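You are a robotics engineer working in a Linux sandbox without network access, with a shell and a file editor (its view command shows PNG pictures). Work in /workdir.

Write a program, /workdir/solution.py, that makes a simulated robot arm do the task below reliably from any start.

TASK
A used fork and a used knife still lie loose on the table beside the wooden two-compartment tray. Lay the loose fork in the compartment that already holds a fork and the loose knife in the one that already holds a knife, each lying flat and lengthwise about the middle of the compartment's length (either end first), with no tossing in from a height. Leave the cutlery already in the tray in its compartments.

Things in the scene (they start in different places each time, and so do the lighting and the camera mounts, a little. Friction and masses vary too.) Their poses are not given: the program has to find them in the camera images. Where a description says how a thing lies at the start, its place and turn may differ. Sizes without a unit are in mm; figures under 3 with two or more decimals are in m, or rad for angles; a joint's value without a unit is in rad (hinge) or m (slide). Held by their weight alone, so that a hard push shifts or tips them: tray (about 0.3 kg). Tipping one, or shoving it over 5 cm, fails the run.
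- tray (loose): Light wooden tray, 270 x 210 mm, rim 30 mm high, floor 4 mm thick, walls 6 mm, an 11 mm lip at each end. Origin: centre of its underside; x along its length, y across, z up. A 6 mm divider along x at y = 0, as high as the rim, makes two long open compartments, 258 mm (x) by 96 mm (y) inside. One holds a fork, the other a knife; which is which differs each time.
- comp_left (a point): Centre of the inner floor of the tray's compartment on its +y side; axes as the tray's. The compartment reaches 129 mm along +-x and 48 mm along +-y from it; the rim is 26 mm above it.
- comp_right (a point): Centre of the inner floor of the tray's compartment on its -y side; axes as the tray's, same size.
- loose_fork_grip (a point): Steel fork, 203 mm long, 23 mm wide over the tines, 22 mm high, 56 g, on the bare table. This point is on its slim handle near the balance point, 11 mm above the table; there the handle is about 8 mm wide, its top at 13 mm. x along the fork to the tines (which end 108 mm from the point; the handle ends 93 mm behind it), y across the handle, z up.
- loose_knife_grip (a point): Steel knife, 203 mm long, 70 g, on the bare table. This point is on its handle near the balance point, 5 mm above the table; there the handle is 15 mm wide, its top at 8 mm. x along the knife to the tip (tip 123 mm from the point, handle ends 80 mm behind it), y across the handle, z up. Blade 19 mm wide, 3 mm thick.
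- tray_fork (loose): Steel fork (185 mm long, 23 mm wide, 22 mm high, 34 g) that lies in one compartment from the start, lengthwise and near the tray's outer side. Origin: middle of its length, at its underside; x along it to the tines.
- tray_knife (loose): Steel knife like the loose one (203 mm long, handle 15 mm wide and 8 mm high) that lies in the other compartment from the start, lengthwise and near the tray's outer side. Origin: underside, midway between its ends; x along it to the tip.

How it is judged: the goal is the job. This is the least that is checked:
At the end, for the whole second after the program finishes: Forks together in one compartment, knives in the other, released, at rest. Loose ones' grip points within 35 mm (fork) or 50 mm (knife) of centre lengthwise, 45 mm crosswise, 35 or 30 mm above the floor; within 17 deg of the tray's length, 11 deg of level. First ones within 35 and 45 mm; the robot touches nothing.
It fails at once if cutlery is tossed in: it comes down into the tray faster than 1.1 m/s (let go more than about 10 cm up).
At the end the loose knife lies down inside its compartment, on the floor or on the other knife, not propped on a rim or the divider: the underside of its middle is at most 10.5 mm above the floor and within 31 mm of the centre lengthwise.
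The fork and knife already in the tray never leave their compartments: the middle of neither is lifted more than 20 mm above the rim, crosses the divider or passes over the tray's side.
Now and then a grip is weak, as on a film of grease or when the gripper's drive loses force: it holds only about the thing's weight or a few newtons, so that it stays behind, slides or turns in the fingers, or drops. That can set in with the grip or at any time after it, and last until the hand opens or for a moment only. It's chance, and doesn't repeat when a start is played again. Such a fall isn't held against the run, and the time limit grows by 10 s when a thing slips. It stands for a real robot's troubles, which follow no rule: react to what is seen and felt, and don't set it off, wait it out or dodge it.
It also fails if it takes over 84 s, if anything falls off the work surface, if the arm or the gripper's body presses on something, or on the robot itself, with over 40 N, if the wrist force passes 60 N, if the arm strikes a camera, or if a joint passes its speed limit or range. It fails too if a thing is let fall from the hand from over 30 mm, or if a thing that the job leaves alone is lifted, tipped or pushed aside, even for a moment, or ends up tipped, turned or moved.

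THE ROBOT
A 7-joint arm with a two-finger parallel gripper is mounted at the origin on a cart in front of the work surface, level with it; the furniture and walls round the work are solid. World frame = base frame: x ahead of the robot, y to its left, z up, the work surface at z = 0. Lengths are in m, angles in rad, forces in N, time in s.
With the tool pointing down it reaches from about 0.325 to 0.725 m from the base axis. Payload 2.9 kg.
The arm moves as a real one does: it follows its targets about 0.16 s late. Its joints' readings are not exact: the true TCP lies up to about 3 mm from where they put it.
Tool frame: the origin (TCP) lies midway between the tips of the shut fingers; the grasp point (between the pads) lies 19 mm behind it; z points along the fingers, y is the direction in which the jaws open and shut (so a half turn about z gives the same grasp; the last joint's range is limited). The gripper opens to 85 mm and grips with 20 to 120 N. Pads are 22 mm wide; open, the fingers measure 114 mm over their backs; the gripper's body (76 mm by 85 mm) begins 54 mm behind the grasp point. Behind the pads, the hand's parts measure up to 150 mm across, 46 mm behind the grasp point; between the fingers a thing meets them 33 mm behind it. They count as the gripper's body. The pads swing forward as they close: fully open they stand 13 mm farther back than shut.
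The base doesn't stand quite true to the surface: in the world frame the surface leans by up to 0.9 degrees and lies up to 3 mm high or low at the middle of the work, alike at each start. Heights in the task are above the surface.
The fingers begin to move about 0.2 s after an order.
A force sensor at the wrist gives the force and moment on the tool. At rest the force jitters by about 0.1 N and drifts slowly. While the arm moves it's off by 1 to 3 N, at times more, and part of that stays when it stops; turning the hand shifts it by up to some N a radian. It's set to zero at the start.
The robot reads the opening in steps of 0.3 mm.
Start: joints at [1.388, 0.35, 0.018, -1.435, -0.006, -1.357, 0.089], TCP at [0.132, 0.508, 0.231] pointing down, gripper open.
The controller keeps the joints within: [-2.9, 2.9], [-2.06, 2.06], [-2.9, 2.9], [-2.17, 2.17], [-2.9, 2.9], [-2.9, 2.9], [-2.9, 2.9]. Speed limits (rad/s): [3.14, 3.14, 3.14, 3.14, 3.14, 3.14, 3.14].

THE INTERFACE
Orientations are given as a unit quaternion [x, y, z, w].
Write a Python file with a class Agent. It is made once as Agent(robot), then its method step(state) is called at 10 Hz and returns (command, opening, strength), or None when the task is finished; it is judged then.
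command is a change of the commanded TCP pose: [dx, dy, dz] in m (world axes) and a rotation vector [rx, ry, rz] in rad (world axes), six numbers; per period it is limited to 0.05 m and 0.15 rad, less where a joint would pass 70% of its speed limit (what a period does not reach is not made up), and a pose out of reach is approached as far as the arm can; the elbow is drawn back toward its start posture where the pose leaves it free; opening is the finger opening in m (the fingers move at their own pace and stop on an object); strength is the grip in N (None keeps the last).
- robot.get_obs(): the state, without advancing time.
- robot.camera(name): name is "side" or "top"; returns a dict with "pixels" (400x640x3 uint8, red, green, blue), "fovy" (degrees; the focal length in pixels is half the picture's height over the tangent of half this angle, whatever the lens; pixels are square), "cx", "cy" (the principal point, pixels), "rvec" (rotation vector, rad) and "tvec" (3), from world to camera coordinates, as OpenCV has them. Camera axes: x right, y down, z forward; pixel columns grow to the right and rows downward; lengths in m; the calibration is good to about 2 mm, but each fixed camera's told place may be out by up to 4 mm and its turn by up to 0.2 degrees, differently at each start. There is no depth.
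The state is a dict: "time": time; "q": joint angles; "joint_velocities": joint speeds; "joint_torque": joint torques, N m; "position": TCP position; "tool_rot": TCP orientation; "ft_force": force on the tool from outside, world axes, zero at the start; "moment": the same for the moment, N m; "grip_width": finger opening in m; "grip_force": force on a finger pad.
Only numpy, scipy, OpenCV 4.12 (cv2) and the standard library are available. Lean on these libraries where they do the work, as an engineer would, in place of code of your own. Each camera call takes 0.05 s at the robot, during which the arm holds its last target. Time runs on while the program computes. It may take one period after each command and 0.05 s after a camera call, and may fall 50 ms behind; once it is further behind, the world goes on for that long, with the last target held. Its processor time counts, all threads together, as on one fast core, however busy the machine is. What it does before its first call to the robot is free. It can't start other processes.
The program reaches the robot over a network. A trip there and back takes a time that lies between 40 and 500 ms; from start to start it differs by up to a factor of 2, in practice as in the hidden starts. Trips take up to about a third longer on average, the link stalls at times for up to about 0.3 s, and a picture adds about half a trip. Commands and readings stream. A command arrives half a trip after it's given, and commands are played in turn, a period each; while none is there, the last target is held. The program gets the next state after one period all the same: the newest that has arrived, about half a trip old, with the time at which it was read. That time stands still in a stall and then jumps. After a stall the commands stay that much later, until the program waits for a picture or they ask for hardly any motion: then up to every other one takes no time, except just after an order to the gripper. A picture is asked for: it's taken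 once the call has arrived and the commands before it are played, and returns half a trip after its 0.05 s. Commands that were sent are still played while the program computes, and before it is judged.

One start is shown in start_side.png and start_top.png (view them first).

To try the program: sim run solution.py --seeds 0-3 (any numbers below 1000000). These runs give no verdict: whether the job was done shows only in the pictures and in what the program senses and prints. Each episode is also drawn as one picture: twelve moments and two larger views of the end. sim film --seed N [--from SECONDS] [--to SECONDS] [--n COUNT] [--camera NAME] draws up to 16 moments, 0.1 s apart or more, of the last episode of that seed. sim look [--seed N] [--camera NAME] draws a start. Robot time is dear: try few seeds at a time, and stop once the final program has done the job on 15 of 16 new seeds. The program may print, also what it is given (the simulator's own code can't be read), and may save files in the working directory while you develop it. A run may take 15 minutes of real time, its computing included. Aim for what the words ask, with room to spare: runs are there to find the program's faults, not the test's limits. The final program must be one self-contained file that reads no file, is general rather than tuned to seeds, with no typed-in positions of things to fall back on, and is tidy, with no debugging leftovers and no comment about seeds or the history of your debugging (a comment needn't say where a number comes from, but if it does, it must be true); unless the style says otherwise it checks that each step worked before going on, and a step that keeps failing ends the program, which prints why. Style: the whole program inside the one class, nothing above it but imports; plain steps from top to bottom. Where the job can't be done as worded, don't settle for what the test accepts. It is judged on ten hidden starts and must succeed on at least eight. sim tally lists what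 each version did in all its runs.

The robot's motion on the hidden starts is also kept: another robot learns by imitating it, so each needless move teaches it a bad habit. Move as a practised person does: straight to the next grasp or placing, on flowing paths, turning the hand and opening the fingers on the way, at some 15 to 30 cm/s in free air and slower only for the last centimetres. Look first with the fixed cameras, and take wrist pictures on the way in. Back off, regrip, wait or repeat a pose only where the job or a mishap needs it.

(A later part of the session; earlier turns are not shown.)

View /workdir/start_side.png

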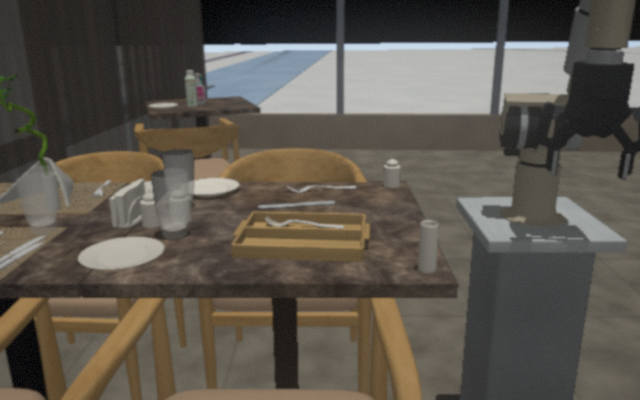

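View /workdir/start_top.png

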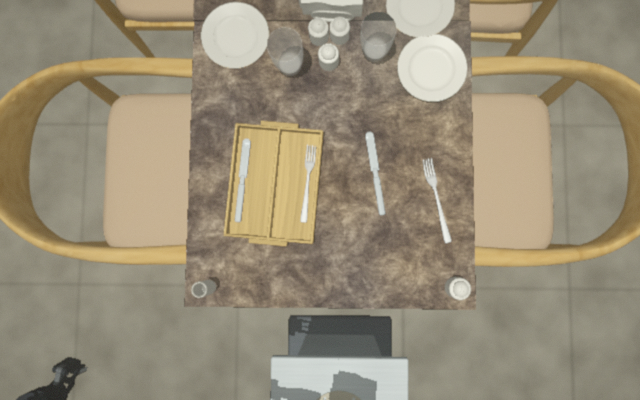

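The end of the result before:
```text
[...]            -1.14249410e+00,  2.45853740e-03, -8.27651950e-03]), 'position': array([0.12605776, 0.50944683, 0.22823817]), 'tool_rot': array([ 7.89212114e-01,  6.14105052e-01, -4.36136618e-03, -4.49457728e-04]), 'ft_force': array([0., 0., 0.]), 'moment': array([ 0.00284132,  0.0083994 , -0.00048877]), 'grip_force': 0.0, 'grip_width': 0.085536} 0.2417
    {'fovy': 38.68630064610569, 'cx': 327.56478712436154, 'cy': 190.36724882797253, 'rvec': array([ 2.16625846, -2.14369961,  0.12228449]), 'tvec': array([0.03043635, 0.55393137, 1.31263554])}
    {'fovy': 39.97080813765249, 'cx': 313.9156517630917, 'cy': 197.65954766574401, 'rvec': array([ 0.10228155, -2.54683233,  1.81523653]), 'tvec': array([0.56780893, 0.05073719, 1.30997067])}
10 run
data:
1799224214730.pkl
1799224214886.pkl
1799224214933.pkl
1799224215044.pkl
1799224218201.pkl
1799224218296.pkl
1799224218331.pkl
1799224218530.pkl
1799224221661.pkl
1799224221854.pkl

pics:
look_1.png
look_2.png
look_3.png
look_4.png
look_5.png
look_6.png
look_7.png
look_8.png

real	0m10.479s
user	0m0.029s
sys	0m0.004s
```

```bash
cd /workdir; cat > util.py <<'E'
import numpy as np,cv2,pickle,glob
from scipy.spatial.transform import Rotation as R
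tv=[0.03136,0.02399,0.03698,0.02923,0.02875,0.02831,-0.00055,0.00644,0.02699,0.03044]
D={}
for f in glob.glob('/workdir/data/1*.pkl'):
    d=pickle.load(open(f,'rb')); D[int(np.argmin(abs(np.array(tv)-d['top']['tvec'][0])))]=d
def proj(c,P):
    f=200/np.tan(np.radians(c['fovy'])/2); p=R.from_rotvec(c['rvec']).apply(P.reshape(-1,3))+c['tvec']
    return (p[:,:2]/p[:,2:]*f+[c['cx'],c['cy']]).reshape(P.shape[:-1]+(2,))
def rect(c,z,x0=.2,x1=.9,y0=-.4,y1=.4,s=.001):
    X,Y=np.meshgrid(np.arange(x1,x0,-s),np.arange(y1,y0,-s),indexing='ij')
    uv=proj(c,np.stack([X,Y,0*X+z],-1)).astype('f4')
    return cv2.remap(c['pixels'][...,::-1],uv[...,0],uv[...,1],cv2.INTER_CUBIC)
E
python3 -c "
from util import *
for n in ('top','side'):
  c=D[0][n]; print(-R.from_rotvec(c['rvec']).inv().apply(c['tvec']))
cv2.imwrite('m.png',np.vstack([np.hstack([rect(D[i]['top'],0.005),rect(D[i]['side'],0.005)]) for i in (0,5)]))
cv2.imwrite('m2.png',np.vstack([cv2.resize(D[i]['side']['pixels'][150:300,150:500,::-1],None,fx=4,fy=4,interpolation=cv2.INTER_CUBIC) for i in (0,5)]))
"
```

View /workdir/m.png

View /workdir/m2.png

```text
[0.4163015  0.04278278 1.35000806]
[0.48679954 1.27453505 0.4528333 ]
```

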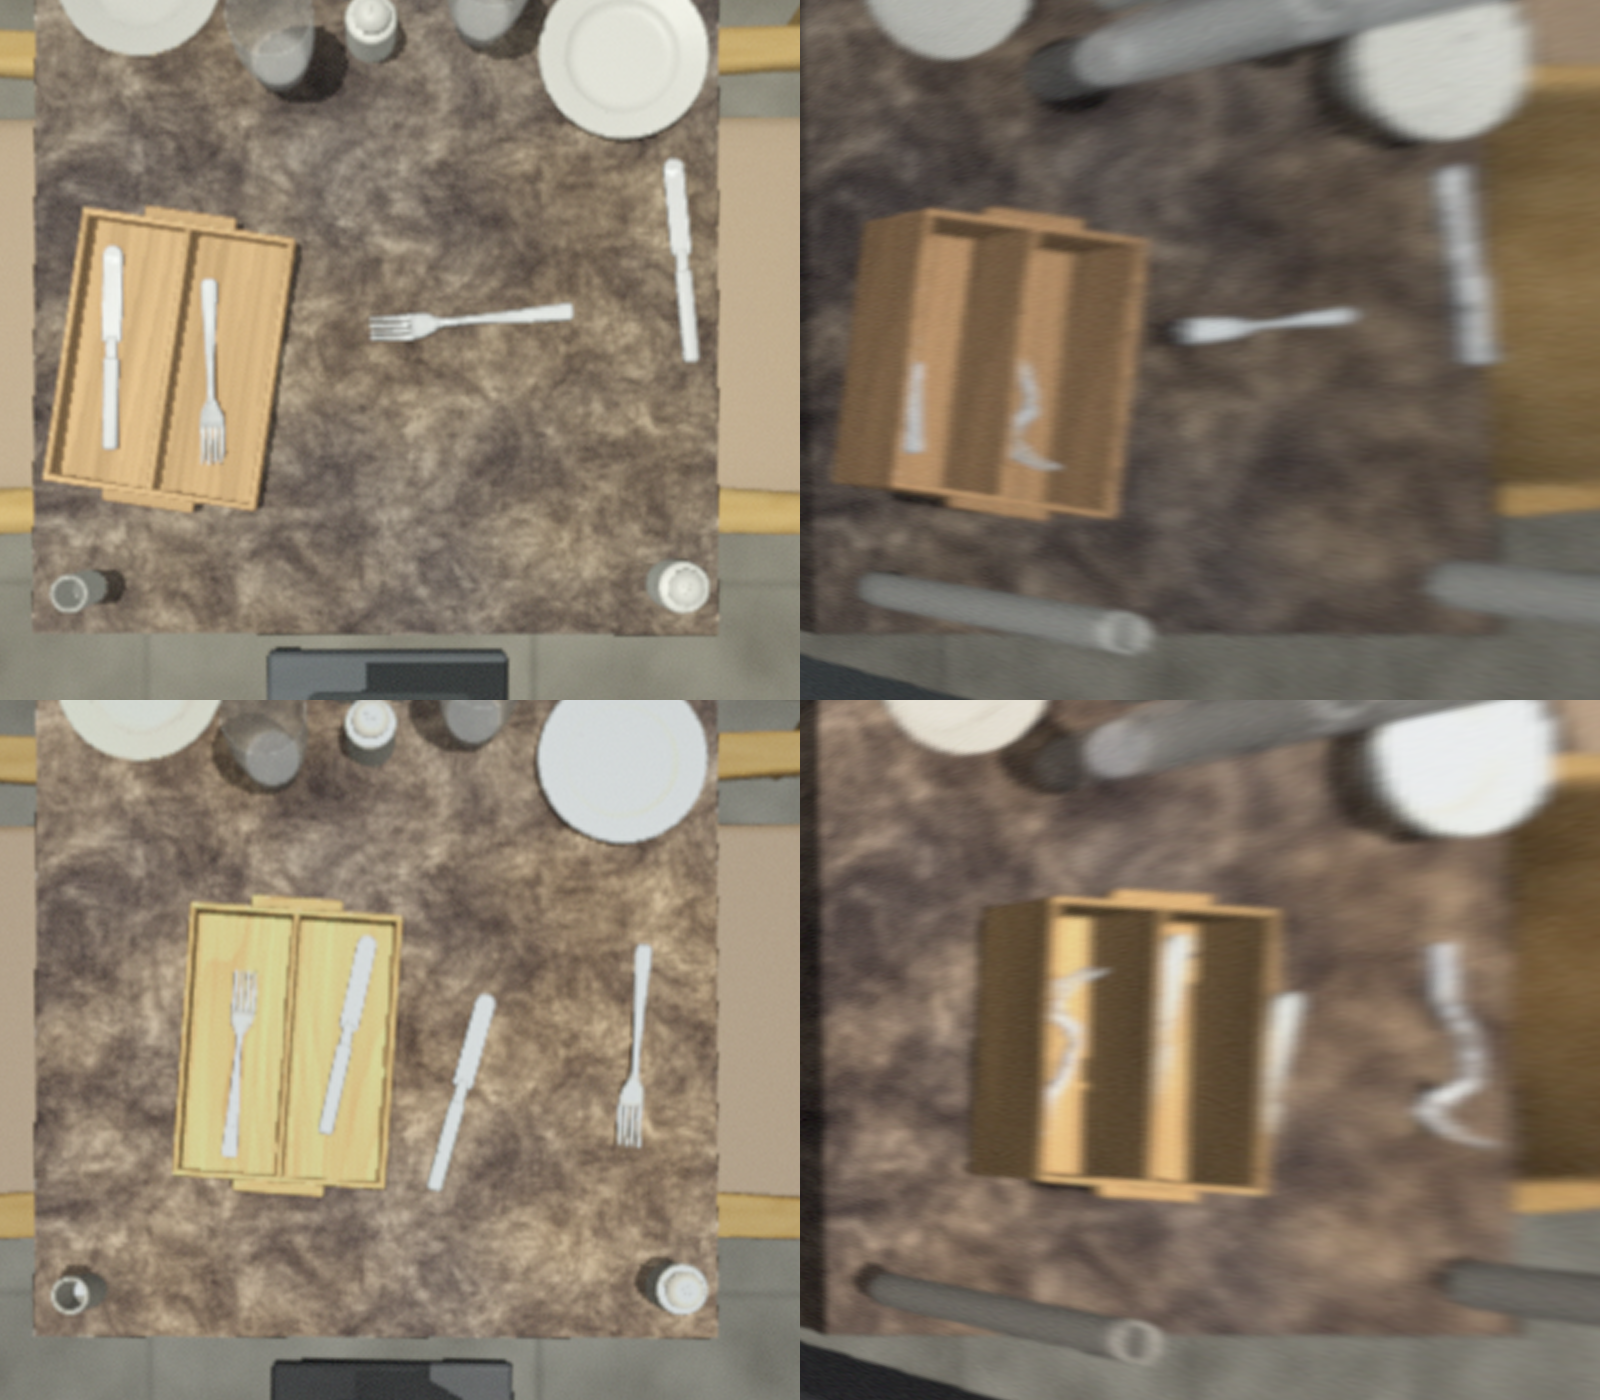

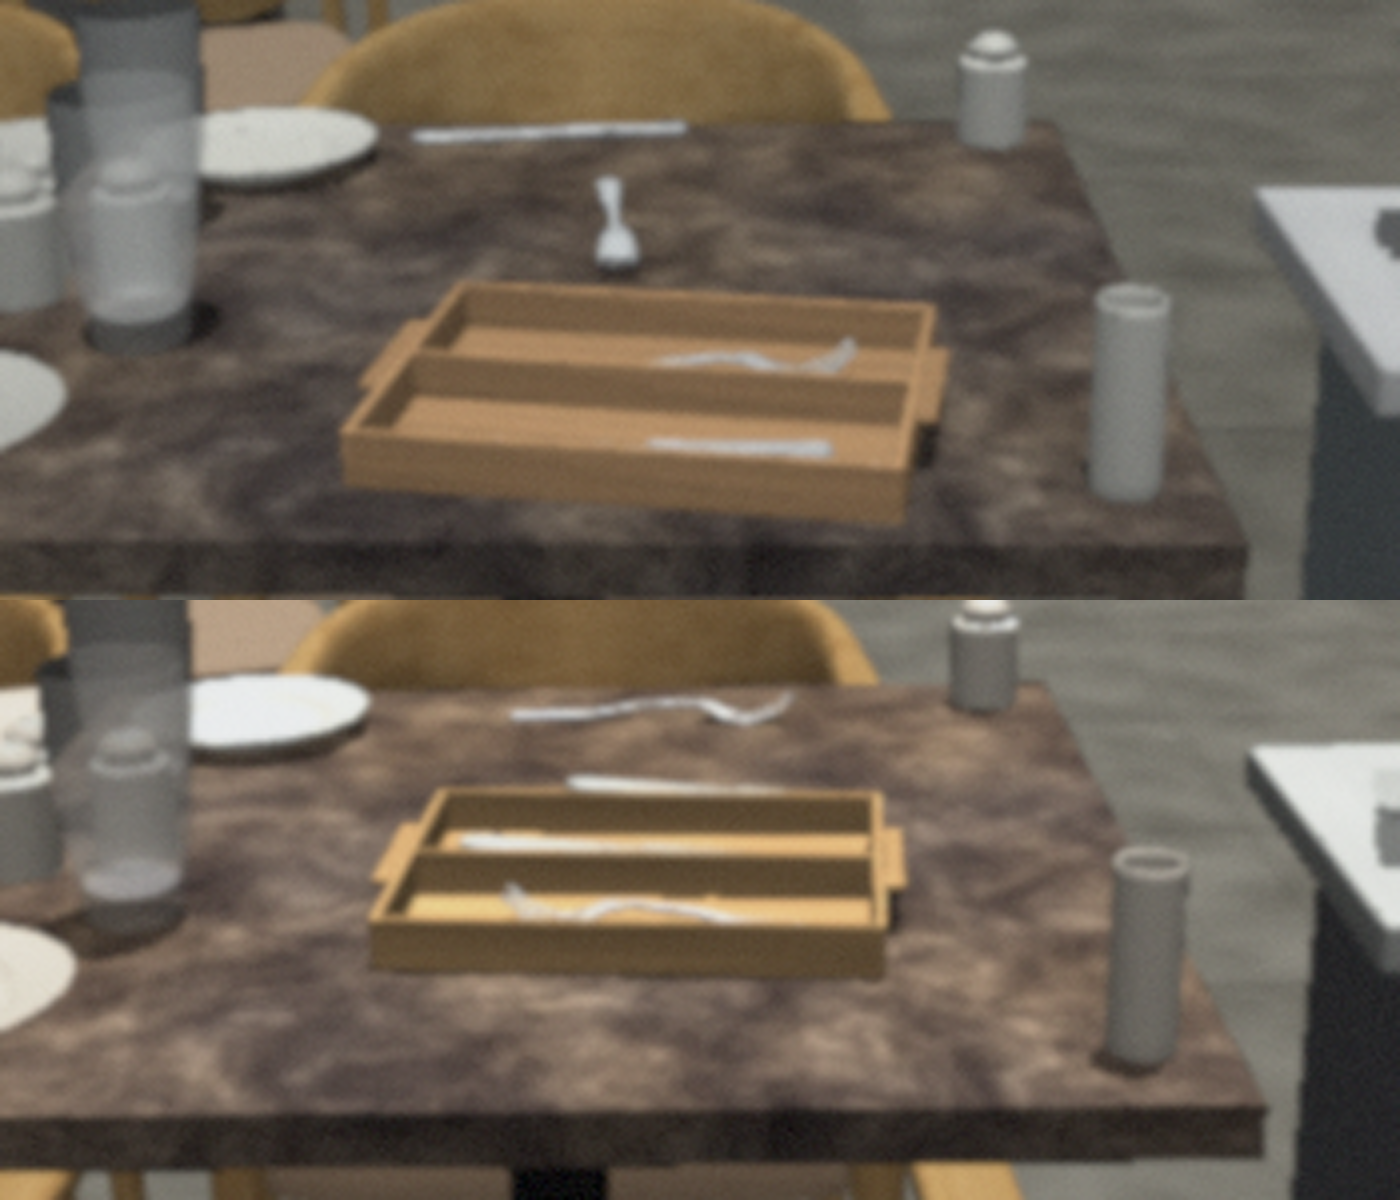

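```bash
cd /workdir; cat > a1.py <<'E'
from util import *
from scipy import ndimage as nd
rows=[];prof={}
for s in range(10):
    im=rect(D[s]['top'],0.008); b=im[...,0].astype('f4')
    g=im.astype('f4').sum(2)
    t0=rect(D[s]['top'],0.).astype('f4')
    pl=t0[300:420].mean((0,2)); d=np.diff(pl); 
    px=(t0[:,150:650,2]-t0[:,150:650,1]).mean(1)
    print(s,'edges',np.argmin(d[10:60])+10,np.argmax(d[705:740])+705,np.argmin(np.diff(nd.gaussian_filter1d(px,1.5))[615:645])+615, 'B pct',np.percentile(b[200:550,50:700],[5,50,90,99.5]))
    n,l,st,c=cv2.connectedComponentsWithStats((b>165).astype('u1'))
    row=[]
    for i in range(1,n):
        if not 1000<st[i,4]<4500: continue
        p=np.argwhere(l==i)[:,::-1].astype(float); m=p.mean(0); u,sv,vt=np.linalg.svd(p-m,full_matrices=False)
        if sv[0]<6*sv[1]: continue
        a=vt[0]; t=(p-m)@a; m=m+a*(t.max()+t.min())/2
        X,Y=np.meshgrid(np.arange(-120,120.),np.arange(-22,22.))
        row.append(cv2.remap(im,(m[0]+X*a[0]-Y*a[1]).astype('f4'),(m[1]+X*a[1]+Y*a[0]).astype('f4'),1))
    while len(row)<4: row.append(np.zeros((44,240,3),'u1'))
    rows.append(np.hstack(row[:4]))
cv2.imwrite('m.png',cv2.resize(np.vstack(rows),None,fx=2,fy=2,interpolation=cv2.INTER_CUBIC))
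E
python3 a1.py; for s in $(seq 10 33); do sim look --seed $s --camera top >/dev/null; done; python3 -c "
import cv2,numpy as np
ims=[cv2.imread(f'pics/look_{i}.png')[60:330,160:490] for i in range(9,33)]
cv2.imwrite('m2.png',np.vstack([np.hstack(ims[i:i+6]) for i in range(0,24,6)]))"
```

View /workdir/m.png

View /workdir/m2.png

```text
0 edges 31 719 633 B pct [ 80. 107. 138. 232.]
1 edges 27 714 638 B pct [ 81. 106. 137. 222.]
2 edges 30 718 633 B pct [ 74. 105. 142. 229.]
3 edges 35 723 637 B pct [ 85. 112. 151. 237.]
4 edges 31 717 640 B pct [ 85. 112. 146. 217.]
5 edges 33 719 637 B pct [ 84. 113. 148. 220.]
6 edges 33 722 636 B pct [ 90. 116. 152. 211.]
7 edges 31 719 634 B pct [ 80. 107. 137. 219.]
8 edges 34 720 638 B pct [ 81. 109. 148. 222.]
9 edges 30 718 631 B pct [ 77. 105. 134. 215.]
```

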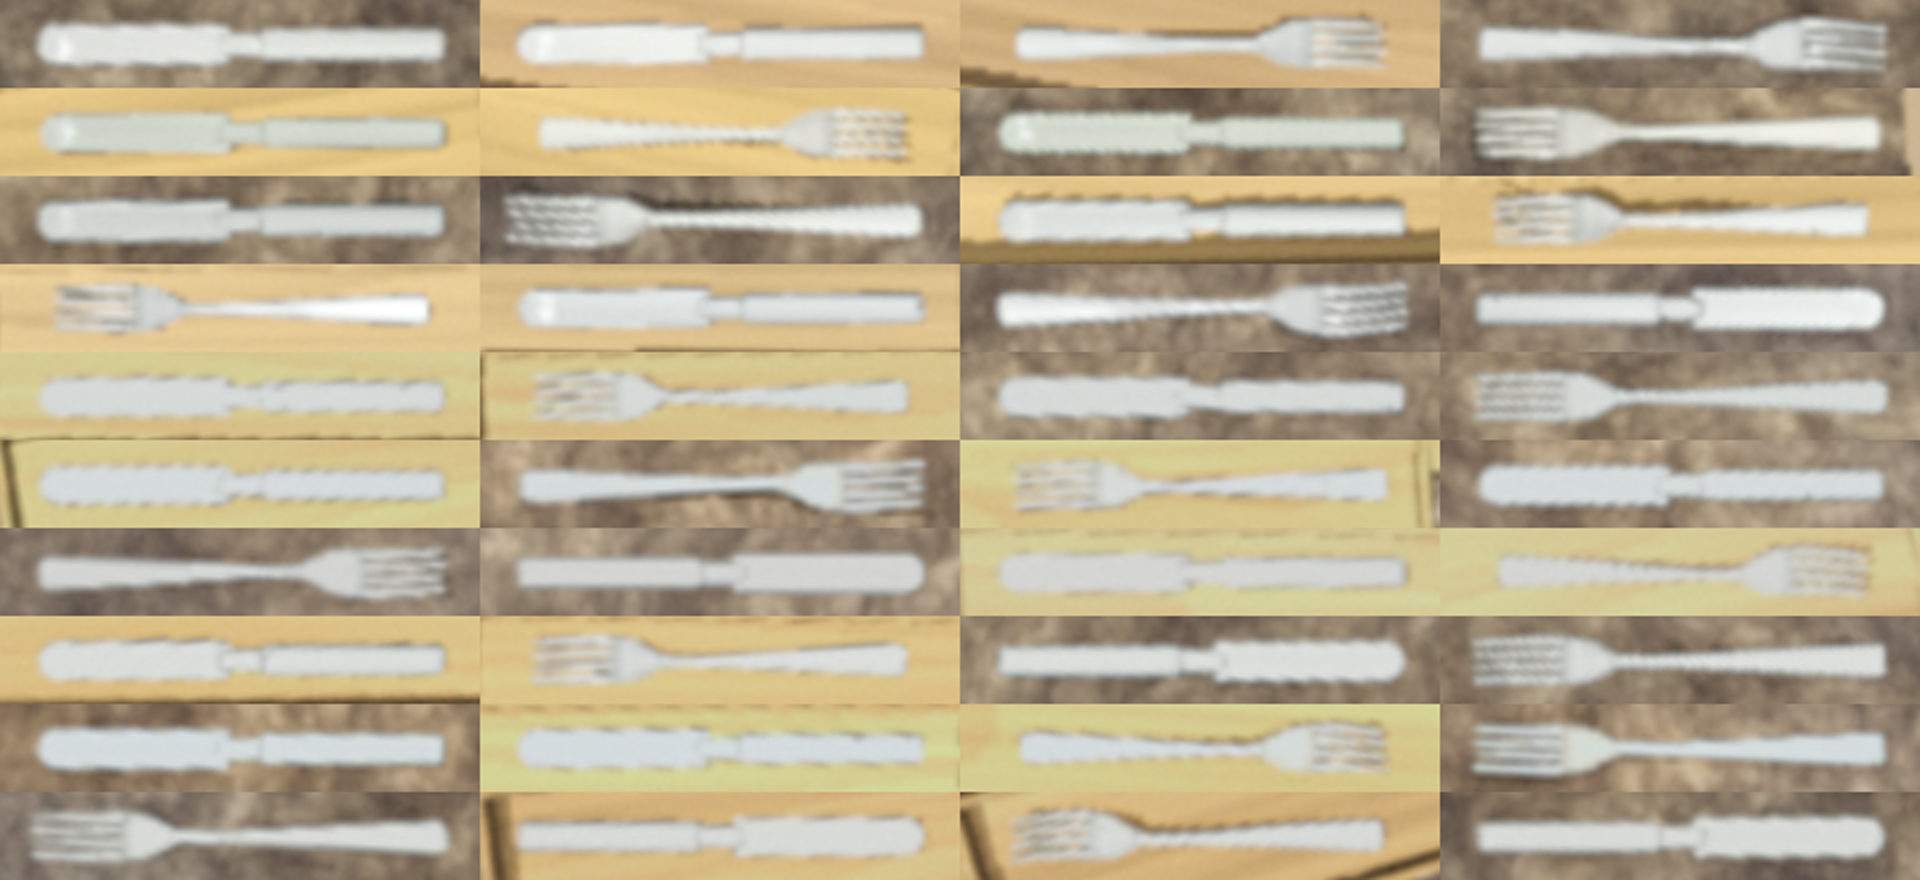

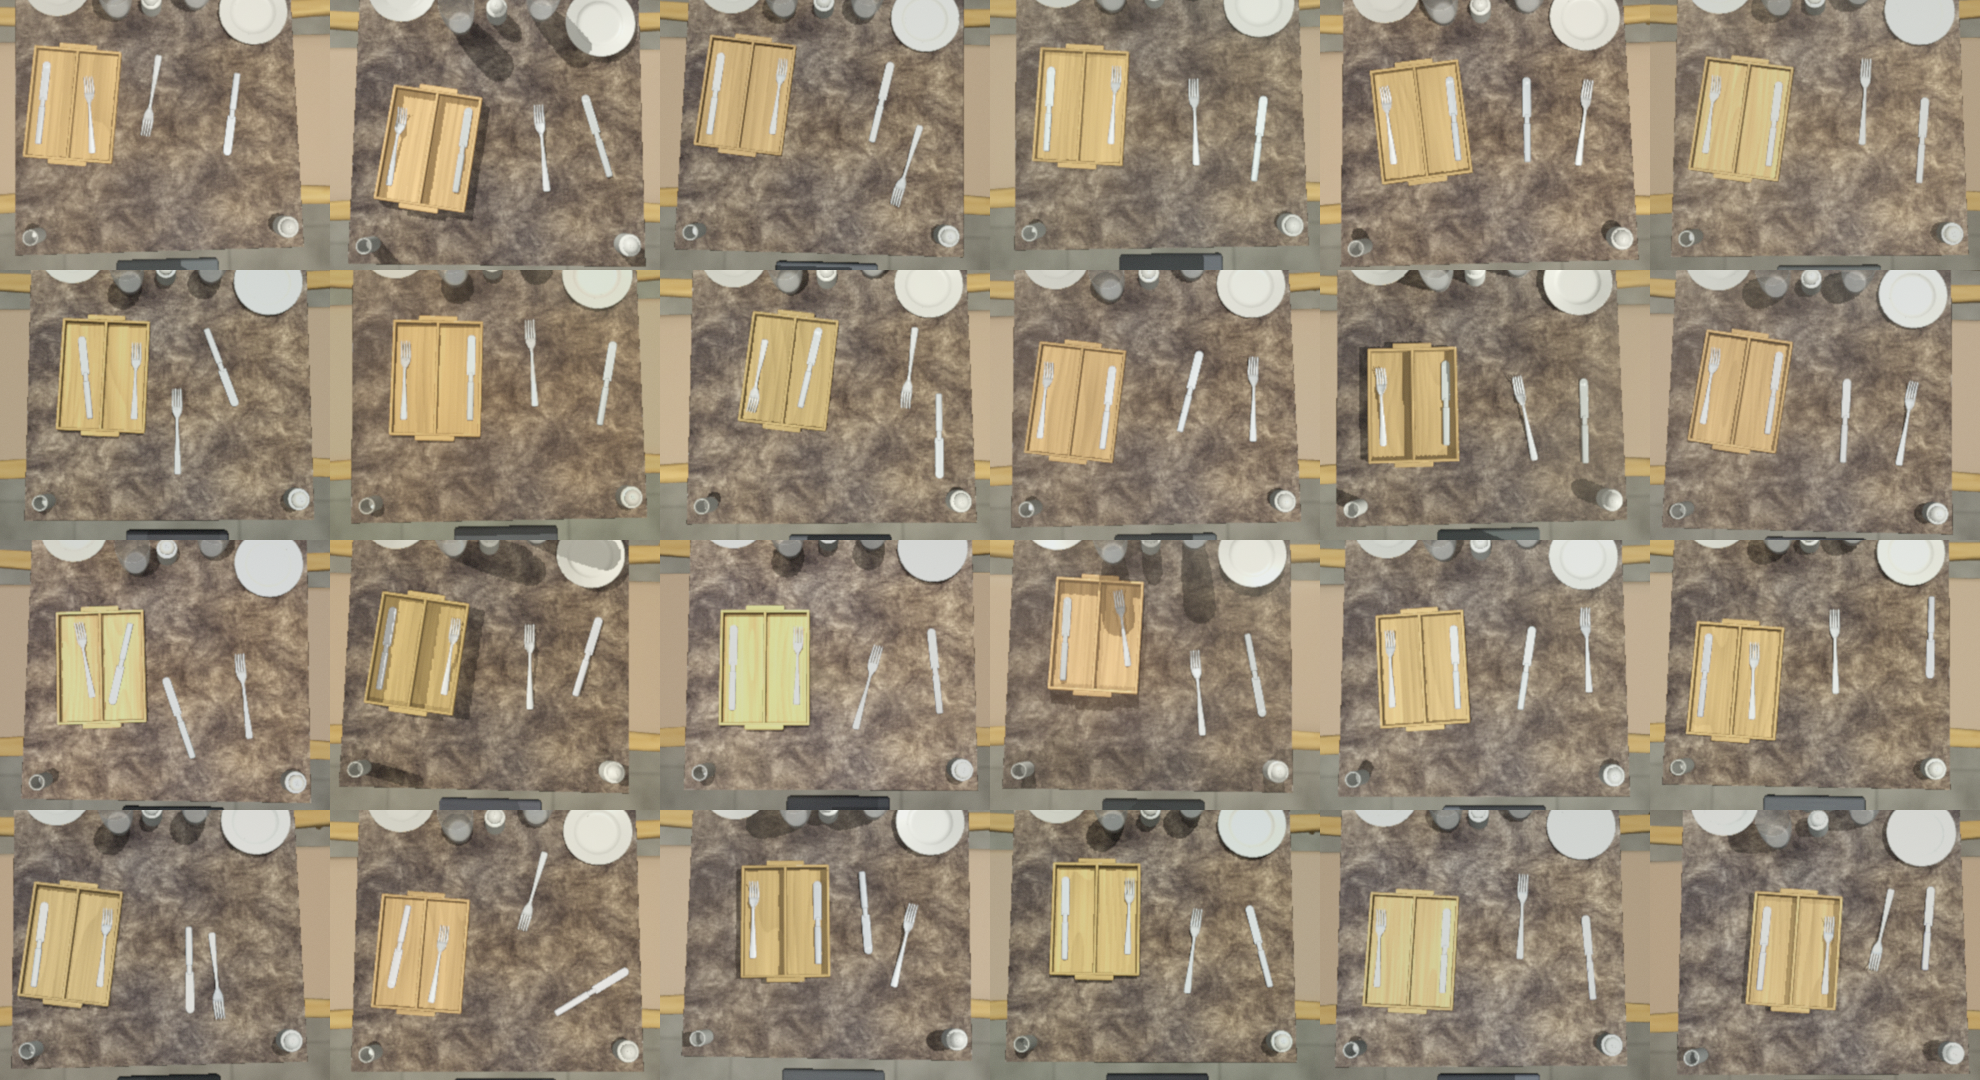

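```bash
cd /workdir; for s in $(seq 34 69); do sim look --seed $s --camera top >/dev/null; done
cat > calib_looks.py <<'E'
from util import *
sift=cv2.SIFT_create(contrastThreshold=0.01)
def feats(im):
    g=cv2.resize(cv2.cvtColor(im,cv2.COLOR_RGB2GRAY),None,fx=2,fy=2,interpolation=cv2.INTER_CUBIC); k,d=sift.detectAndCompute(g,None); return np.array([p.pt for p in k])/2-.25,d
c0=D[7]['top']; f=200/np.tan(np.radians(c0['fovy'])/2); K=np.array([[f,0,c0['cx']],[0,f,c0['cy']],[0,0,1]])
k0,d0=feats(c0['pixels']); Rm=R.from_rotvec(c0['rvec']).as_matrix(); H=K@np.c_[Rm[:,:2],c0['tvec']]
W=cv2.perspectiveTransform(k0[None],np.linalg.inv(H))[0]; ok=(abs(W[:,1])<.33)&(W[:,0]>.28)&(W[:,0]<.85); W=np.c_[W,0*W[:,0]][ok]; d0=d0[ok]
out={s:D[s]['top'] for s in D}
for i in range(9,69):
    im=cv2.imread(f'pics/look_{i}.png')[...,::-1].copy(); k,d=feats(im)
    m=[a for a,b in cv2.BFMatcher().knnMatch(d0,d,k=2) if a.distance<.75*b.distance]
    _,r,t,inl=cv2.solvePnPRansac(W[[a.queryIdx for a in m]],k[[a.trainIdx for a in m]],K,None,reprojectionError=1.,flags=cv2.SOLVEPNP_ITERATIVE)
    out[i+1]=dict(c0,pixels=im,rvec=r.ravel(),tvec=t.ravel()); print(len(inl),(-R.from_rotvec(r.ravel()).inv().apply(t.ravel())).round(2),end=';')
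pickle.dump(out,open('tops.pkl','wb'))
E
python3 calib_looks.py
cat > per.py <<'E'
import cv2
import numpy as np
from scipy.spatial.transform import Rotation
class P:
    OUTLINE = {
        "fork": ([-101, -95, -10, 15, 32, 42, 55, 101], [6.5, 7.5, 4, 3, 3.5, 9, 11.5, 11.5]),
        "knife": ([-101, -11, -9, 5, 8, 88, 96, 101], [7.5, 7.5, 5, 5, 9.5, 9.5, 7.5, 3]),
    }
    def setview(self,shot):
        f = 200/np.tan(np.radians(shot["fovy"])/2)
        K=np.array([[f,0,shot["cx"]],[0,f,shot["cy"]],[0,0,1]])
        self.proj=K@np.c_[Rotation.from_rotvec(shot["rvec"]).as_matrix(),shot["tvec"]]
        r,g,b=cv2.split(shot["pixels"].astype(np.float32))
        self.steel=np.clip(b-0.6*r,15,70)
        self.wood=np.clip((g-b)/(g+20),0.12,0.26)
    def template(self,kind,length,cell):
        if kind=="tray":
            x,y=np.meshgrid(np.arange(-159.5,160),np.arange(-119.5,120))
            m=(abs(x)<135)&(abs(y)<105)|(abs(x)<146)&(abs(y)<45)
            m=m.astype(np.float32)
        else:
            x,y=np.meshgrid(np.arange(-113.5,114),np.arange(-17.5,18))
            x=x*0.203/length
            m=(abs(y)<np.interp(x,*self.OUTLINE[kind],left=0,right=0)).astype(np.float32)
            if kind=='fork': m[x>62]*=0.7
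        m=cv2.GaussianBlur(m,(0,0),1.5)
        return cv2.resize(m,None,fx=.001/cell,fy=.001/cell,interpolation=cv2.INTER_AREA)
    def match(self,img,t,cell,z,centre,reach,yaws):
        n=np.ceil(np.array(reach)/cell).astype(int)*np.ones(2,int)
        size=np.array(t.shape[::-1])+2*n
        best=(-1,None)
        for yaw in yaws:
            c,s=np.cos(yaw)*cell,np.sin(yaw)*cell
            A=np.array([[c,-s],[s,c]])
            o=centre-A@(size-1)/2
            H=self.proj@np.array([[*A[0],o[0]],[*A[1],o[1]],[0,0,z],[0,0,1]])
            p=cv2.warpPerspective(img,H,tuple(size),flags=cv2.INTER_LINEAR|cv2.WARP_INVERSE_MAP,borderMode=cv2.BORDER_REPLICATE)
            _,v,_,at=cv2.minMaxLoc(cv2.matchTemplate(p+self.dither[:size[1],:size[0]]*np.ptp(img),t,cv2.TM_CCOEFF_NORMED))
            if v>best[0]: best=(v,np.r_[centre+A@(at-n),yaw])
        return best
    dither=np.random.default_rng(0).normal(0,.03,(700,700)).astype('f4')
    def find(self,img,kind,length,z,centre,reach,yaws):
        v,p=self.match(img,self.template(kind,length,.004),.004,z,centre,reach,yaws)
        return self.match(img,self.template(kind,length,.001),.001,z,p[:2],.006,p[2]+np.radians(np.arange(-3,3.1,.5)))
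E
cat > t1.py <<'E'
from util import *
from per import P
import time
cv2.setNumThreads(1)
T=pickle.load(open('tops.pkl','rb')); p=P(); res={}
for s in sorted(T):
    t0=time.time(); p.setview(T[s])
    v,tr=p.find(p.wood,'tray',0,.03,np.array([.53,0]),.3,np.radians(np.arange(-90,90,5)))
    t1=time.time()
    Rm=np.array([[np.cos(tr[2]),-np.sin(tr[2])],[np.sin(tr[2]),np.cos(tr[2])]])
    ys=tr[2]+np.radians(np.r_[-20:21:4,160:201:4]); m={}
    for side in (1,-1):
        for k,L in (('fork',.185),('knife',.203)):
            m[side,k]=p.find(p.steel,k,L,.012,tr[:2]+Rm@[0,side*.051],.04,ys)
    fs=max((1,-1),key=lambda a:m[a,'fork'][0]+m[-a,'knife'][0])
    t2=time.time()
    poly=proj(T[s],np.c_[tr[:2]+np.array([[1,1],[1,-1],[-1,-1],[-1,1]])*[.135,.105]@Rm.T,[.03]*4])
    st=p.steel.copy(); cv2.fillPoly(st,[poly.round().astype('i4')],20)
    lo={k:p.find(st,k,.203,.008,np.array([.53,0]),.34,np.radians(np.arange(0,360,4))) for k in('fork','knife')}
    t3=time.time()
    oth={k:p.find(st,o,.203,.008,lo[k][1][:2],.02,lo[k][1][2]+np.array([0,np.pi]))[0] for k,o in(('fork','knife'),('knife','fork'))}
    flip={k:p.find(st,k,.203,.008,lo[k][1][:2],.02,lo[k][1][2]+np.array([np.pi]))[0] for k in lo}
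    def loc(side,k):
        q=m[side,k][1]; d=Rm.T@(q[:2]-tr[:2])-[0,side*.051]; return np.r_[d*1000*[1,side],(np.degrees(q[2]-tr[2])+90)%360-90].round()
    print(s,'tray %.2f'%v,tr.round(2),'F %.2f/%.2f K %.2f/%.2f'%(m[fs,'fork'][0],m[fs,'knife'][0],m[-fs,'knife'][0],m[-fs,'fork'][0]),loc(fs,'fork'),loc(-fs,'knife'),*['%.2f/%.2f/%.2f %s'%(lo[k][0],oth[k],flip[k],lo[k][1].round(2)) for k in lo],'%.2f %.2f %.2f'%(t1-t0,t2-t1,t3-t2))
    res[s]=dict(tray=tr,fs=fs,rf=m[fs,'fork'][1],rk=m[-fs,'knife'][1],lf=lo['fork'][1],lk=lo['knife'][1])
pickle.dump(res,open('res.pkl','wb'))
E
python3 t1.py
```

```text
546 [0.41 0.03 1.38];616 [0.4  0.03 1.34];576 [0.42 0.01 1.38];878 [0.42 0.02 1.35];410 [0.41 0.01 1.34];571 [0.38 0.01 1.34];694 [0.4  0.03 1.37];768 [0.42 0.03 1.34];603 [0.39 0.02 1.37];664 [0.41 0.01 1.38];730 [0.43 0.04 1.37];488 [0.43 0.02 1.37];588 [0.42 0.03 1.38];467 [0.41 0.03 1.37];660 [0.43 0.02 1.36];509 [0.4  0.04 1.37];566 [0.41 0.01 1.37];540 [0.42 0.02 1.38];558 [0.4  0.02 1.35];1005 [0.42 0.02 1.37];580 [0.4  0.03 1.37];653 [0.39 0.04 1.37];1275 [0.41 0.03 1.36];459 [0.43 0.01 1.37];979 [0.42 0.02 1.36];463 [0.42 0.03 1.36];374 [0.4  0.03 1.36];483 [0.43 0.04 1.37];455 [0.42 0.01 1.34];595 [0.41 0.01 1.37];457 [0.4  0.01 1.35];353 [0.41 0.03 1.36];618 [0.4  0.   1.36];482 [0.43 0.03 1.37];295 [0.44 0.03 1.37];491 [0.43 0.02 1.36];492 [0.4  0.04 1.35];545 [0.41 0.01 1.34];441 [0.41 0.04 1.38];521 [0.41 0.04 1.36];702 [0.42 0.03 1.37];671 [0.4  0.03 1.35];551 [0.41 0.03 1.37];517 [0.41 0.   1.36];435 [0.4  0.03 1.38];543 [0.39 0.04 1.35];387 [0.42 0.02 1.37];383 [0.41 0.02 1.36];482 [0.43 0.01 1.37];524 [0.43 0.03 1.37];352 [0.43 0.01 1.35];689 [0.4  0.02 1.35];511 [0.42 0.02 1.36];805 [0.4  0.04 1.37];532 [0.43 0.02 1.36];695 [0.42 0.03 1.36];754 [0.42 0.01 1.38];598 [0.43 0.02 1.38];608 [0.42 0.01 1.37];758 [0.43 0.   1.37];0 tray 0.75 [ 0.54  0.23 -0.15] F 0.96/0.81 K 0.97/0.81 [ -4. -13. 190.] [ 5. 11.  8.] 0.94/0.84/0.76 [ 0.58 -0.07  1.67] 0.94/0.83/0.87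 [ 0.64 -0.28  0.1 ] 0.08 0.06 0.16
1 tray 0.75 [0.57 0.21 0.13] F 0.97/0.79 K 0.99/0.83 [-11.  -1. 191.] [-8. -8. -7.] 0.95/0.84/0.76 [ 0.46 -0.2   1.5 ] 0.96/0.84/0.88 [0.54 0.01 0.35] 0.07 0.06 0.16
2 tray 0.75 [ 0.55  0.17 -0.12] F 0.97/0.81 K 0.97/0.81 [-5. 24. -2.] [ 2. 28. -1.] 0.93/0.81/0.75 [ 0.59 -0.07  0.28] 0.96/0.84/0.88 [ 0.59 -0.22  6.19] 0.08 0.05 0.15
3 tray 0.78 [0.58 0.15 0.03] F 0.97/0.83 K 0.98/0.82 [ 5. 27. -1.] [-8. 26.  0.] 0.93/0.83/0.76 [ 0.51 -0.24  3.34] 0.93/0.82/0.85 [ 0.46 -0.11  2.68] 0.08 0.06 0.16
4 tray 0.78 [ 0.63  0.1  -0.13] F 0.97/0.81 K 0.97/0.81 [ 8. 25. -1.] [ 3. 25.  0.] 0.93/0.80/0.77 [ 0.52 -0.14  5.17] 0.95/0.83/0.88 [ 0.6  -0.27  0.06] 0.08 0.06 0.16
5 tray 0.78 [ 0.55  0.11 -0.07] F 0.96/0.81 K 0.98/0.82 [-20.  -2.  -2.] [17.  6. -8.] 0.94/0.83/0.76 [ 0.56 -0.24  3.06] 0.94/0.82/0.87 [ 0.51 -0.06  6.01] 0.08 0.06 0.16
6 tray 0.77 [ 0.57  0.17 -0.03] F 0.95/0.78 K 0.97/0.81 [-11.   1. 170.] [ 5. 27.  0.] 0.94/0.83/0.76 [ 0.6  -0.12  3.21] 0.95/0.84/0.88 [ 0.59 -0.25  3.14] 0.08 0.06 0.15
7 tray 0.78 [ 0.57  0.22 -0.08] F 0.97/0.80 K 0.98/0.82 [ 5. 26.  0.] [-4. 27. -1.] 0.94/0.82/0.76 [ 0.53 -0.03  5.12] 0.95/0.83/0.88 [ 0.56 -0.28  3.28] 0.07 0.05 0.15
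8 tray 0.74 [0.56 0.17 0.09] F 0.96/0.79 K 0.97/0.81 [ -2.   5. 184.] [-7. 25. -0.] 0.93/0.82/0.77 [ 0.48 -0.02  0.02] 0.94/0.83/0.87 [ 0.57 -0.21  0.05] 0.07 0.05 0.16
9 tray 0.77 [0.56 0.24 0.08] F 0.96/0.80 K 0.98/0.82 [ 22.   5. -18.] [ 19.  11. 172.] 0.93/0.81/0.71 [0.65 0.03 0.07] 0.96/0.84/0.87 [ 0.51 -0.12  3.27] 0.07 0.06 0.15
10 tray 0.76 [ 0.62  0.22 -0.1 ] F 0.97/0.80 K 0.98/0.82 [-21. -10.   8.] [ 1. 25. -0.] 0.94/0.82/0.77 [0.64 0.03 2.96] 0.94/0.82/0.86 [ 0.59 -0.16  2.98] 0.07 0.05 0.14
11 tray 0.77 [ 0.53  0.18 -0.14] F 0.96/0.81 K 0.98/0.82 [-7. 29. -0.] [10. 24.  0.] 0.93/0.80/0.76 [ 0.54 -0.08  0.1 ] 0.95/0.83/0.88 [ 0.57 -0.21  0.29] 0.07 0.05 0.14
12 tray 0.77 [ 0.64  0.21 -0.1 ] F 0.97/0.81 K 0.97/0.81 [ 8. 24. -1.] [-3. 26.  0.] 0.94/0.83/0.76 [ 0.48 -0.18  2.84] 0.94/0.82/0.88 [ 0.63 -0.12  6.07] 0.06 0.05 0.13
13 tray 0.77 [ 0.6   0.21 -0.07] F 0.97/0.80 K 0.97/0.82 [ 8. 24. -1.] [-8. 28.  0.] 0.93/0.80/0.76 [ 0.56 -0.06  0.01] 0.93/0.82/0.86 [ 0.52 -0.21  6.13] 0.07 0.05 0.15
14 tray 0.78 [0.6  0.18 0.1 ] F 0.96/0.82 K 0.98/0.83 [ 3. 27.  1.] [-0. 25. -0.] 0.93/0.82/0.75 [ 0.59 -0.21  6.12] 0.95/0.83/0.87 [ 0.6  -0.07 -0.02] 0.07 0.05 0.14
15 tray 0.76 [ 0.58  0.2  -0.13] F 0.95/0.81 K 0.98/0.82 [ 2. 26.  0.] [-0. 23.  0.] 0.94/0.81/0.75 [ 0.62 -0.08  6.21] 0.96/0.84/0.88 [ 0.53 -0.22  6.19] 0.07 0.06 0.16
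16 tray 0.78 [ 0.61  0.18 -0.04] F 0.97/0.80 K 0.98/0.83 [-8. 24.  1.] [-3. -6.  9.] 0.93/0.80/0.77 [0.47 0.01 0.01] 0.95/0.83/0.88 [ 0.63 -0.1   3.49] 0.07 0.06 0.14
17 tray 0.72 [ 0.6   0.17 -0.03] F 0.96/0.78 K 0.99/0.83 [-5. 26.  0.] [ 5. 28.  0.] 0.95/0.84/0.76 [ 0.63 -0.06  0.04] 0.97/0.85/0.88 [ 0.58 -0.23  6.09] 0.07 0.05 0.14
18 tray 0.78 [ 0.63  0.12 -0.12] F 0.96/0.80 K 0.98/0.82 [-18.  23. 176.] [16. -4. -6.] 0.94/0.84/0.76 [ 0.64 -0.17  2.99] 0.94/0.82/0.87 [ 0.47 -0.24  3.12] 0.06 0.05 0.14
19 tray 0.77 [ 0.56  0.21 -0.13] F 0.96/0.81 K 0.98/0.81 [-4. 27.  0.] [-4. 24.  0.] 0.93/0.82/0.75 [ 0.56 -0.22  6.24] 0.93/0.82/0.85 [ 0.58 -0.06  6.01] 0.06 0.05 0.13
20 tray 0.76 [0.55 0.18 0.01] F 0.95/0.82 K 0.98/0.82 [-2. 25.  2.] [ 4. 26.  0.] 0.93/0.82/0.75 [ 0.51 -0.08  0.19] 0.97/0.86/0.88 [ 0.5  -0.23 -0.01] 0.06 0.05 0.14
21 tray 0.78 [ 0.59  0.19 -0.12] F 0.96/0.81 K 0.99/0.83 [ 3. 28. -0.] [10. 25.  0.] 0.93/0.81/0.75 [ 0.53 -0.21  6.12] 0.96/0.84/0.87 [ 0.53 -0.06 -0.03] 0.07 0.05 0.15
22 tray 0.77 [0.58 0.18 0.04] F 0.95/0.80 K 0.96/0.81 [ 19. -12.  10.] [  8.  -3. 166.] 0.94/0.83/0.77 [ 0.52 -0.16  0.12] 0.93/0.81/0.87 [ 0.46 -0.    0.35] 0.07 0.05 0.15
23 tray 0.75 [ 0.58  0.19 -0.11] F 0.97/0.81 K 0.99/0.84 [ 4. 26. -1.] [ 3. 27. -0.] 0.94/0.81/0.76 [ 0.56 -0.08  0.03] 0.95/0.83/0.88 [ 0.59 -0.22  6.  ] 0.07 0.06 0.15
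24 tray 0.77 [0.55 0.18 0.  ] F 0.95/0.80 K 0.94/0.78 [ 6. 24. -0.] [ 2. 26. -0.] 0.92/0.77/0.76 [ 0.51 -0.06  6.01] 0.94/0.82/0.88 [ 0.55 -0.22  0.09] 0.07 0.05 0.16
25 tray 0.75 [ 0.63  0.16 -0.03] F 0.95/0.79 K 0.99/0.83 [22. 10. 11.] [-9. 25.  0.] 0.94/0.83/0.76 [ 0.5  -0.09  0.1 ] 0.95/0.83/0.88 [ 0.54 -0.23  3.32] 0.07 0.06 0.17
26 tray 0.78 [0.57 0.17 0.06] F 0.96/0.82 K 0.97/0.81 [ 6. 27. -0.] [ 2. 26.  0.] 0.92/0.82/0.75 [ 0.61 -0.23  0.03] 0.93/0.82/0.86 [ 0.57 -0.08  6.13] 0.07 0.06 0.16
27 tray 0.76 [ 0.51  0.2  -0.05] F 0.97/0.81 K 0.98/0.82 [  3. -11.   2.] [ 9. 27. -1.] 0.93/0.81/0.75 [ 0.59 -0.04  0.03] 0.95/0.84/0.87 [ 0.63 -0.27  3.12] 0.08 0.06 0.15
28 tray 0.77 [ 0.55  0.23 -0.14] F 0.97/0.81 K 0.98/0.81 [ 1. 24.  1.] [-8. 26.  0.] 0.94/0.82/0.75 [ 0.47 -0.11  3.21] 0.93/0.82/0.86 [ 0.48 -0.05  3.13] 0.07 0.06 0.17
29 tray 0.76 [ 0.54  0.2  -0.07] F 0.97/0.81 K 0.98/0.82 [-22. -11.  -6.] [ 14.   4. 173.] 0.94/0.84/0.77 [ 0.7  -0.06  2.85] 0.95/0.83/0.88 [ 0.45 -0.2   5.25] 0.08 0.06 0.16
30 tray 0.78 [0.59 0.13 0.03] F 0.96/0.82 K 0.97/0.82 [ 6. 27. -0.] [-1. 26.  0.] 0.92/0.81/0.77 [ 0.54 -0.16  6.06] 0.94/0.82/0.87 [ 0.61 -0.06  3.23] 0.07 0.06 0.15
31 tray 0.77 [ 0.6   0.16 -0.01] F 0.97/0.81 K 0.98/0.82 [10. 27. -0.] [ 4. 24.  1.] 0.93/0.81/0.77 [ 0.53 -0.07  6.15] 0.95/0.84/0.87 [ 0.54 -0.23  0.24] 0.08 0.07 0.16
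32 tray 0.78 [ 0.54  0.19 -0.05] F 0.96/0.81 K 0.96/0.80 [ 4. 28.  0.] [ 7. 26.  0.] 0.93/0.82/0.75 [ 0.62 -0.07  6.23] 0.94/0.82/0.87 [ 0.52 -0.23  0.07] 0.07 0.06 0.15
33 tray 0.77 [ 0.56  0.09 -0.08] F 0.97/0.81 K 0.97/0.81 [-6. 27.  0.] [ 1. 24. -1.] 0.94/0.81/0.75 [ 0.61 -0.12  2.9 ] 0.94/0.82/0.88 [ 0.61 -0.23  6.19] 0.07 0.05 0.15
34 tray 0.71 [0.53 0.11 0.04] F 0.97/0.80 K 0.98/0.82 [-1. 27.  1.] [ 1. 25.  0.] 0.95/0.83/0.76 [ 0.59 -0.1   0.3 ] 0.96/0.84/0.88 [ 0.56 -0.24  0.08] 0.07 0.05 0.15
35 tray 0.75 [0.56 0.21 0.13] F 0.97/0.82 K 0.97/0.81 [-23.  -3.   6.] [ 3. -4. 12.] 0.94/0.82/0.75 [ 0.61 -0.2   5.95] 0.94/0.83/0.86 [ 0.58 -0.09  0.44] 0.07 0.05 0.14
36 tray 0.72 [ 0.47  0.14 -0.03] F 0.97/0.81 K 0.98/0.82 [-6. 28.  0.] [ 4. 26. -0.] 0.94/0.82/0.76 [ 0.58 -0.13  6.2 ] 0.95/0.83/0.87 [ 0.61 -0.03  6.01] 0.06 0.05 0.14
37 tray 0.77 [0.58 0.19 0.06] F 0.97/0.80 K 0.98/0.82 [-6. 27. -1.] [-3. 26.  0.] 0.94/0.81/0.76 [ 0.52 -0.06  6.15] 0.95/0.82/0.87 [ 0.59 -0.23  0.01] 0.06 0.05 0.14
38 tray 0.78 [0.58 0.12 0.04] F 0.96/0.82 K 0.98/0.83 [23. -4. -6.] [-1. 25. -1.] 0.94/0.82/0.76 [ 0.61 -0.15  0.16] 0.96/0.84/0.88 [ 0.56 -0.11 -0.02] 0.07 0.05 0.15
39 tray 0.77 [ 0.45  0.1  -0.06] F 0.97/0.82 K 0.97/0.81 [-0. 27. -0.] [ 9. 25.  0.] 0.92/0.83/0.76 [ 0.52 -0.26  0.06] 0.93/0.82/0.87 [ 0.54 -0.12  0.17] 0.08 0.06 0.15
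40 tray 0.77 [ 0.59  0.2  -0.13] F 0.96/0.81 K 0.98/0.82 [ 4. 29.  0.] [ 3. 24. -1.] 0.93/0.82/0.75 [ 0.6  -0.21  6.11] 0.94/0.82/0.87 [ 0.51 -0.08  6.07] 0.07 0.05 0.15
41 tray 0.77 [0.61 0.2  0.1 ] F 0.97/0.81 K 0.98/0.82 [ 8. 25.  0.] [-1. 25.  1.] 0.93/0.83/0.76 [ 0.51 -0.21  0.25] 0.94/0.83/0.86 [ 0.56 -0.07  6.15] 0.07 0.06 0.16
42 tray 0.76 [0.53 0.21 0.06] F 0.97/0.81 K 0.98/0.82 [  7. -10.   8.] [-8. 29.  1.] 0.92/0.79/0.76 [ 0.5  -0.01  0.08] 0.95/0.83/0.88 [ 0.63 -0.22  3.21] 0.07 0.05 0.14
43 tray 0.73 [0.53 0.09 0.1 ] F 0.97/0.81 K 0.98/0.82 [-2. 27. -1.] [ 2. 25.  1.] 0.95/0.84/0.77 [ 0.58 -0.19  3.16] 0.95/0.84/0.87 [ 0.54 -0.07  0.1 ] 0.07 0.05 0.15
44 tray 0.75 [0.48 0.1  0.14] F 0.97/0.80 K 0.99/0.82 [ 3. 26. -0.] [-7. 27. -0.] 0.94/0.82/0.76 [ 0.53 -0.15  6.23] 0.95/0.83/0.88 [ 0.66 -0.06  3.68] 0.07 0.05 0.14
45 tray 0.75 [0.51 0.22 0.1 ] F 0.96/0.80 K 0.98/0.82 [ -1.  10. 166.] [-2. 25.  0.] 0.93/0.85/0.77 [ 0.64 -0.23  3.27] 0.94/0.83/0.87 [ 0.6  -0.12  0.9 ] 0.07 0.05 0.15
46 tray 0.76 [0.51 0.15 0.03] F 0.96/0.80 K 0.97/0.81 [20. 12.  8.] [  8. -12.  -8.] 0.95/0.84/0.77 [ 0.61 -0.04  2.9 ] 0.95/0.84/0.88 [ 0.52 -0.17  3.35] 0.07 0.05 0.15
47 tray 0.78 [ 0.59  0.2  -0.12] F 0.97/0.81 K 0.98/0.82 [ 1. 26.  1.] [ 9. 26.  0.] 0.93/0.81/0.75 [ 0.59 -0.21  6.17] 0.95/0.83/0.87 [ 0.61 -0.07  0.07] 0.07 0.05 0.15
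48 tray 0.74 [0.57 0.19 0.06] F 0.96/0.79 K 0.99/0.83 [ 2. 27.  0.] [ 6. 27. -1.] 0.95/0.84/0.77 [ 0.53 -0.12  3.27] 0.96/0.84/0.88 [ 0.56 -0.23  2.79] 0.07 0.05 0.14
49 tray 0.79 [0.6  0.14 0.03] F 0.97/0.81 K 0.98/0.82 [ 2. 27.  1.] [ 4. 24.  0.] 0.95/0.85/0.77 [ 0.59 -0.21  2.16] 0.94/0.83/0.86 [ 0.6  -0.03  6.07] 0.07 0.05 0.14
50 tray 0.76 [0.59 0.2  0.15] F 0.97/0.82 K 0.97/0.82 [-2. 26. -0.] [-5. 27. -1.] 0.94/0.82/0.76 [ 0.52 -0.08  0.04] 0.95/0.84/0.89 [ 0.62 -0.23  6.24] 0.07 0.05 0.14
51 tray 0.76 [ 0.61  0.17 -0.08] F 0.97/0.82 K 0.99/0.83 [ 6. 26.  0.] [-1. 25.  0.] 0.94/0.82/0.75 [ 0.6  -0.07  6.12] 0.96/0.84/0.88 [ 0.56 -0.21  0.15] 0.06 0.05 0.13
52 tray 0.74 [ 0.55  0.23 -0.15] F 0.97/0.81 K 0.98/0.83 [-6. 24. -1.] [-0. 27.  0.] 0.92/0.83/0.76 [ 0.51 -0.26  6.02] 0.93/0.81/0.87 [0.46 0.06 0.12] 0.06 0.05 0.14
53 tray 0.78 [0.52 0.16 0.13] F 0.96/0.81 K 0.97/0.81 [-8. 27.  0.] [-13.  -5.  -4.] 0.93/0.81/0.74 [ 0.6  -0.01  0.38] 0.93/0.81/0.86 [ 0.53 -0.2   6.18] 0.07 0.05 0.15
54 tray 0.77 [0.54 0.19 0.03] F 0.97/0.81 K 0.98/0.81 [-8. 26. -0.] [ 9. 25.  0.] 0.94/0.81/0.77 [ 0.52 -0.06  0.2 ] 0.95/0.84/0.88 [ 0.63 -0.23  0.11] 0.07 0.05 0.14
55 tray 0.77 [ 0.58  0.2  -0.08] F 0.96/0.80 K 0.98/0.82 [-0. 28.  1.] [-8. 25.  0.] 0.94/0.82/0.76 [ 0.49 -0.14  6.26] 0.94/0.82/0.87 [0.55 0.   3.11] 0.07 0.05 0.14
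56 tray 0.76 [0.59 0.16 0.07] F 0.97/0.81 K 0.98/0.82 [ 2. 27. -0.] [ 1. 25.  0.] 0.93/0.81/0.75 [ 0.51 -0.06  6.2 ] 0.95/0.83/0.87 [ 0.53 -0.23  6.19] 0.07 0.05 0.14
57 tray 0.76 [ 0.48  0.14 -0.05] F 0.96/0.81 K 0.97/0.81 [-24.   0.   4.] [ 20.   2. -12.] 0.92/0.84/0.76 [ 0.7  -0.02  3.22] 0.94/0.82/0.87 [ 0.51 -0.19  3.12] 0.07 0.05 0.14
58 tray 0.72 [ 0.5   0.23 -0.09] F 0.96/0.81 K 0.98/0.82 [ 7. 26. -0.] [  1.   7. 189.] 0.95/0.84/0.77 [ 0.65 -0.1   3.41] 0.95/0.84/0.87 [ 0.6  -0.04  0.21] 0.07 0.05 0.15
59 tray 0.78 [ 0.57  0.2  -0.03] F 0.96/0.81 K 0.98/0.82 [-6. 26.  1.] [-7. 23.  0.] 0.94/0.83/0.75 [ 0.52 -0.22  6.13] 0.95/0.83/0.87 [ 0.57 -0.06  6.1 ] 0.07 0.06 0.15
60 tray 0.74 [0.49 0.12 0.15] F 0.97/0.80 K 0.97/0.81 [-6.  5. 10.] [ 9. 27. -2.] 0.94/0.83/0.77 [ 0.49 -0.18 -0.03] 0.95/0.83/0.87 [ 0.55 -0.11  0.14] 0.07 0.05 0.14
61 tray 0.78 [0.53 0.21 0.06] F 0.95/0.80 K 0.98/0.81 [ 28.  19. 179.] [-6. 25.  0.] 0.92/0.83/0.76 [ 0.56 -0.2   0.51] 0.92/0.81/0.85 [0.61 0.   6.13] 0.07 0.06 0.14
62 tray 0.77 [ 0.58  0.2  -0.06] F 0.97/0.82 K 0.97/0.81 [ 3. 29.  1.] [ 6. 26. -2.] 0.93/0.82/0.76 [ 0.56 -0.21  0.08] 0.94/0.82/0.88 [ 0.54 -0.08  0.21] 0.07 0.05 0.14
63 tray 0.76 [0.57 0.22 0.01] F 0.97/0.81 K 0.98/0.83 [-2. 24. -0.] [-5. 24. -0.] 0.94/0.82/0.76 [ 0.51 -0.21  0.  ] 0.95/0.84/0.87 [ 0.55 -0.07  6.21] 0.07 0.05 0.15
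64 tray 0.78 [ 0.56  0.1  -0.05] F 0.94/0.78 K 0.97/0.82 [-3.  1.  2.] [10. 13. 10.] 0.94/0.82/0.75 [ 0.6  -0.2   5.98] 0.95/0.83/0.88 [ 0.48 -0.1   0.16] 0.07 0.05 0.14
65 tray 0.76 [ 0.62  0.21 -0.08] F 0.95/0.82 K 0.97/0.81 [ 9. 26. -1.] [  3. -12. -12.] 0.92/0.82/0.77 [0.65 0.04 2.87] 0.94/0.82/0.86 [ 0.61 -0.24  5.91] 0.07 0.05 0.15
66 tray 0.77 [0.53 0.14 0.03] F 0.96/0.82 K 0.97/0.81 [-1. 29.  0.] [-0. 24.  0.] 0.94/0.83/0.77 [ 0.59 -0.11  3.4 ] 0.94/0.83/0.88 [ 0.54 -0.18  0.13] 0.07 0.05 0.15
67 tray 0.74 [ 0.54  0.21 -0.06] F 0.97/0.81 K 0.98/0.82 [-9. 24. -0.] [ 2. 22. -2.] 0.94/0.84/0.77 [ 0.55 -0.2   2.98] 0.95/0.84/0.87 [ 0.52 -0.08  3.  ] 0.07 0.05 0.15
68 tray 0.76 [0.56 0.21 0.04] F 0.97/0.81 K 0.98/0.81 [ 1. 27.  0.] [10. 27.  0.] 0.93/0.81/0.76 [ 0.58 -0.22  6.23] 0.95/0.83/0.88 [ 0.57 -0.07  6.14] 0.07 0.05 0.16
69 tray 0.77 [0.63 0.23 0.07] F 0.97/0.82 K 0.99/0.83 [-8. 25.  0.] [ 16. -11.  -4.] 0.92/0.81/0.72 [0.66 0.02 0.03] 0.96/0.84/0.87 [ 0.59 -0.2   5.9 ] 0.08 0.05 0.14
```

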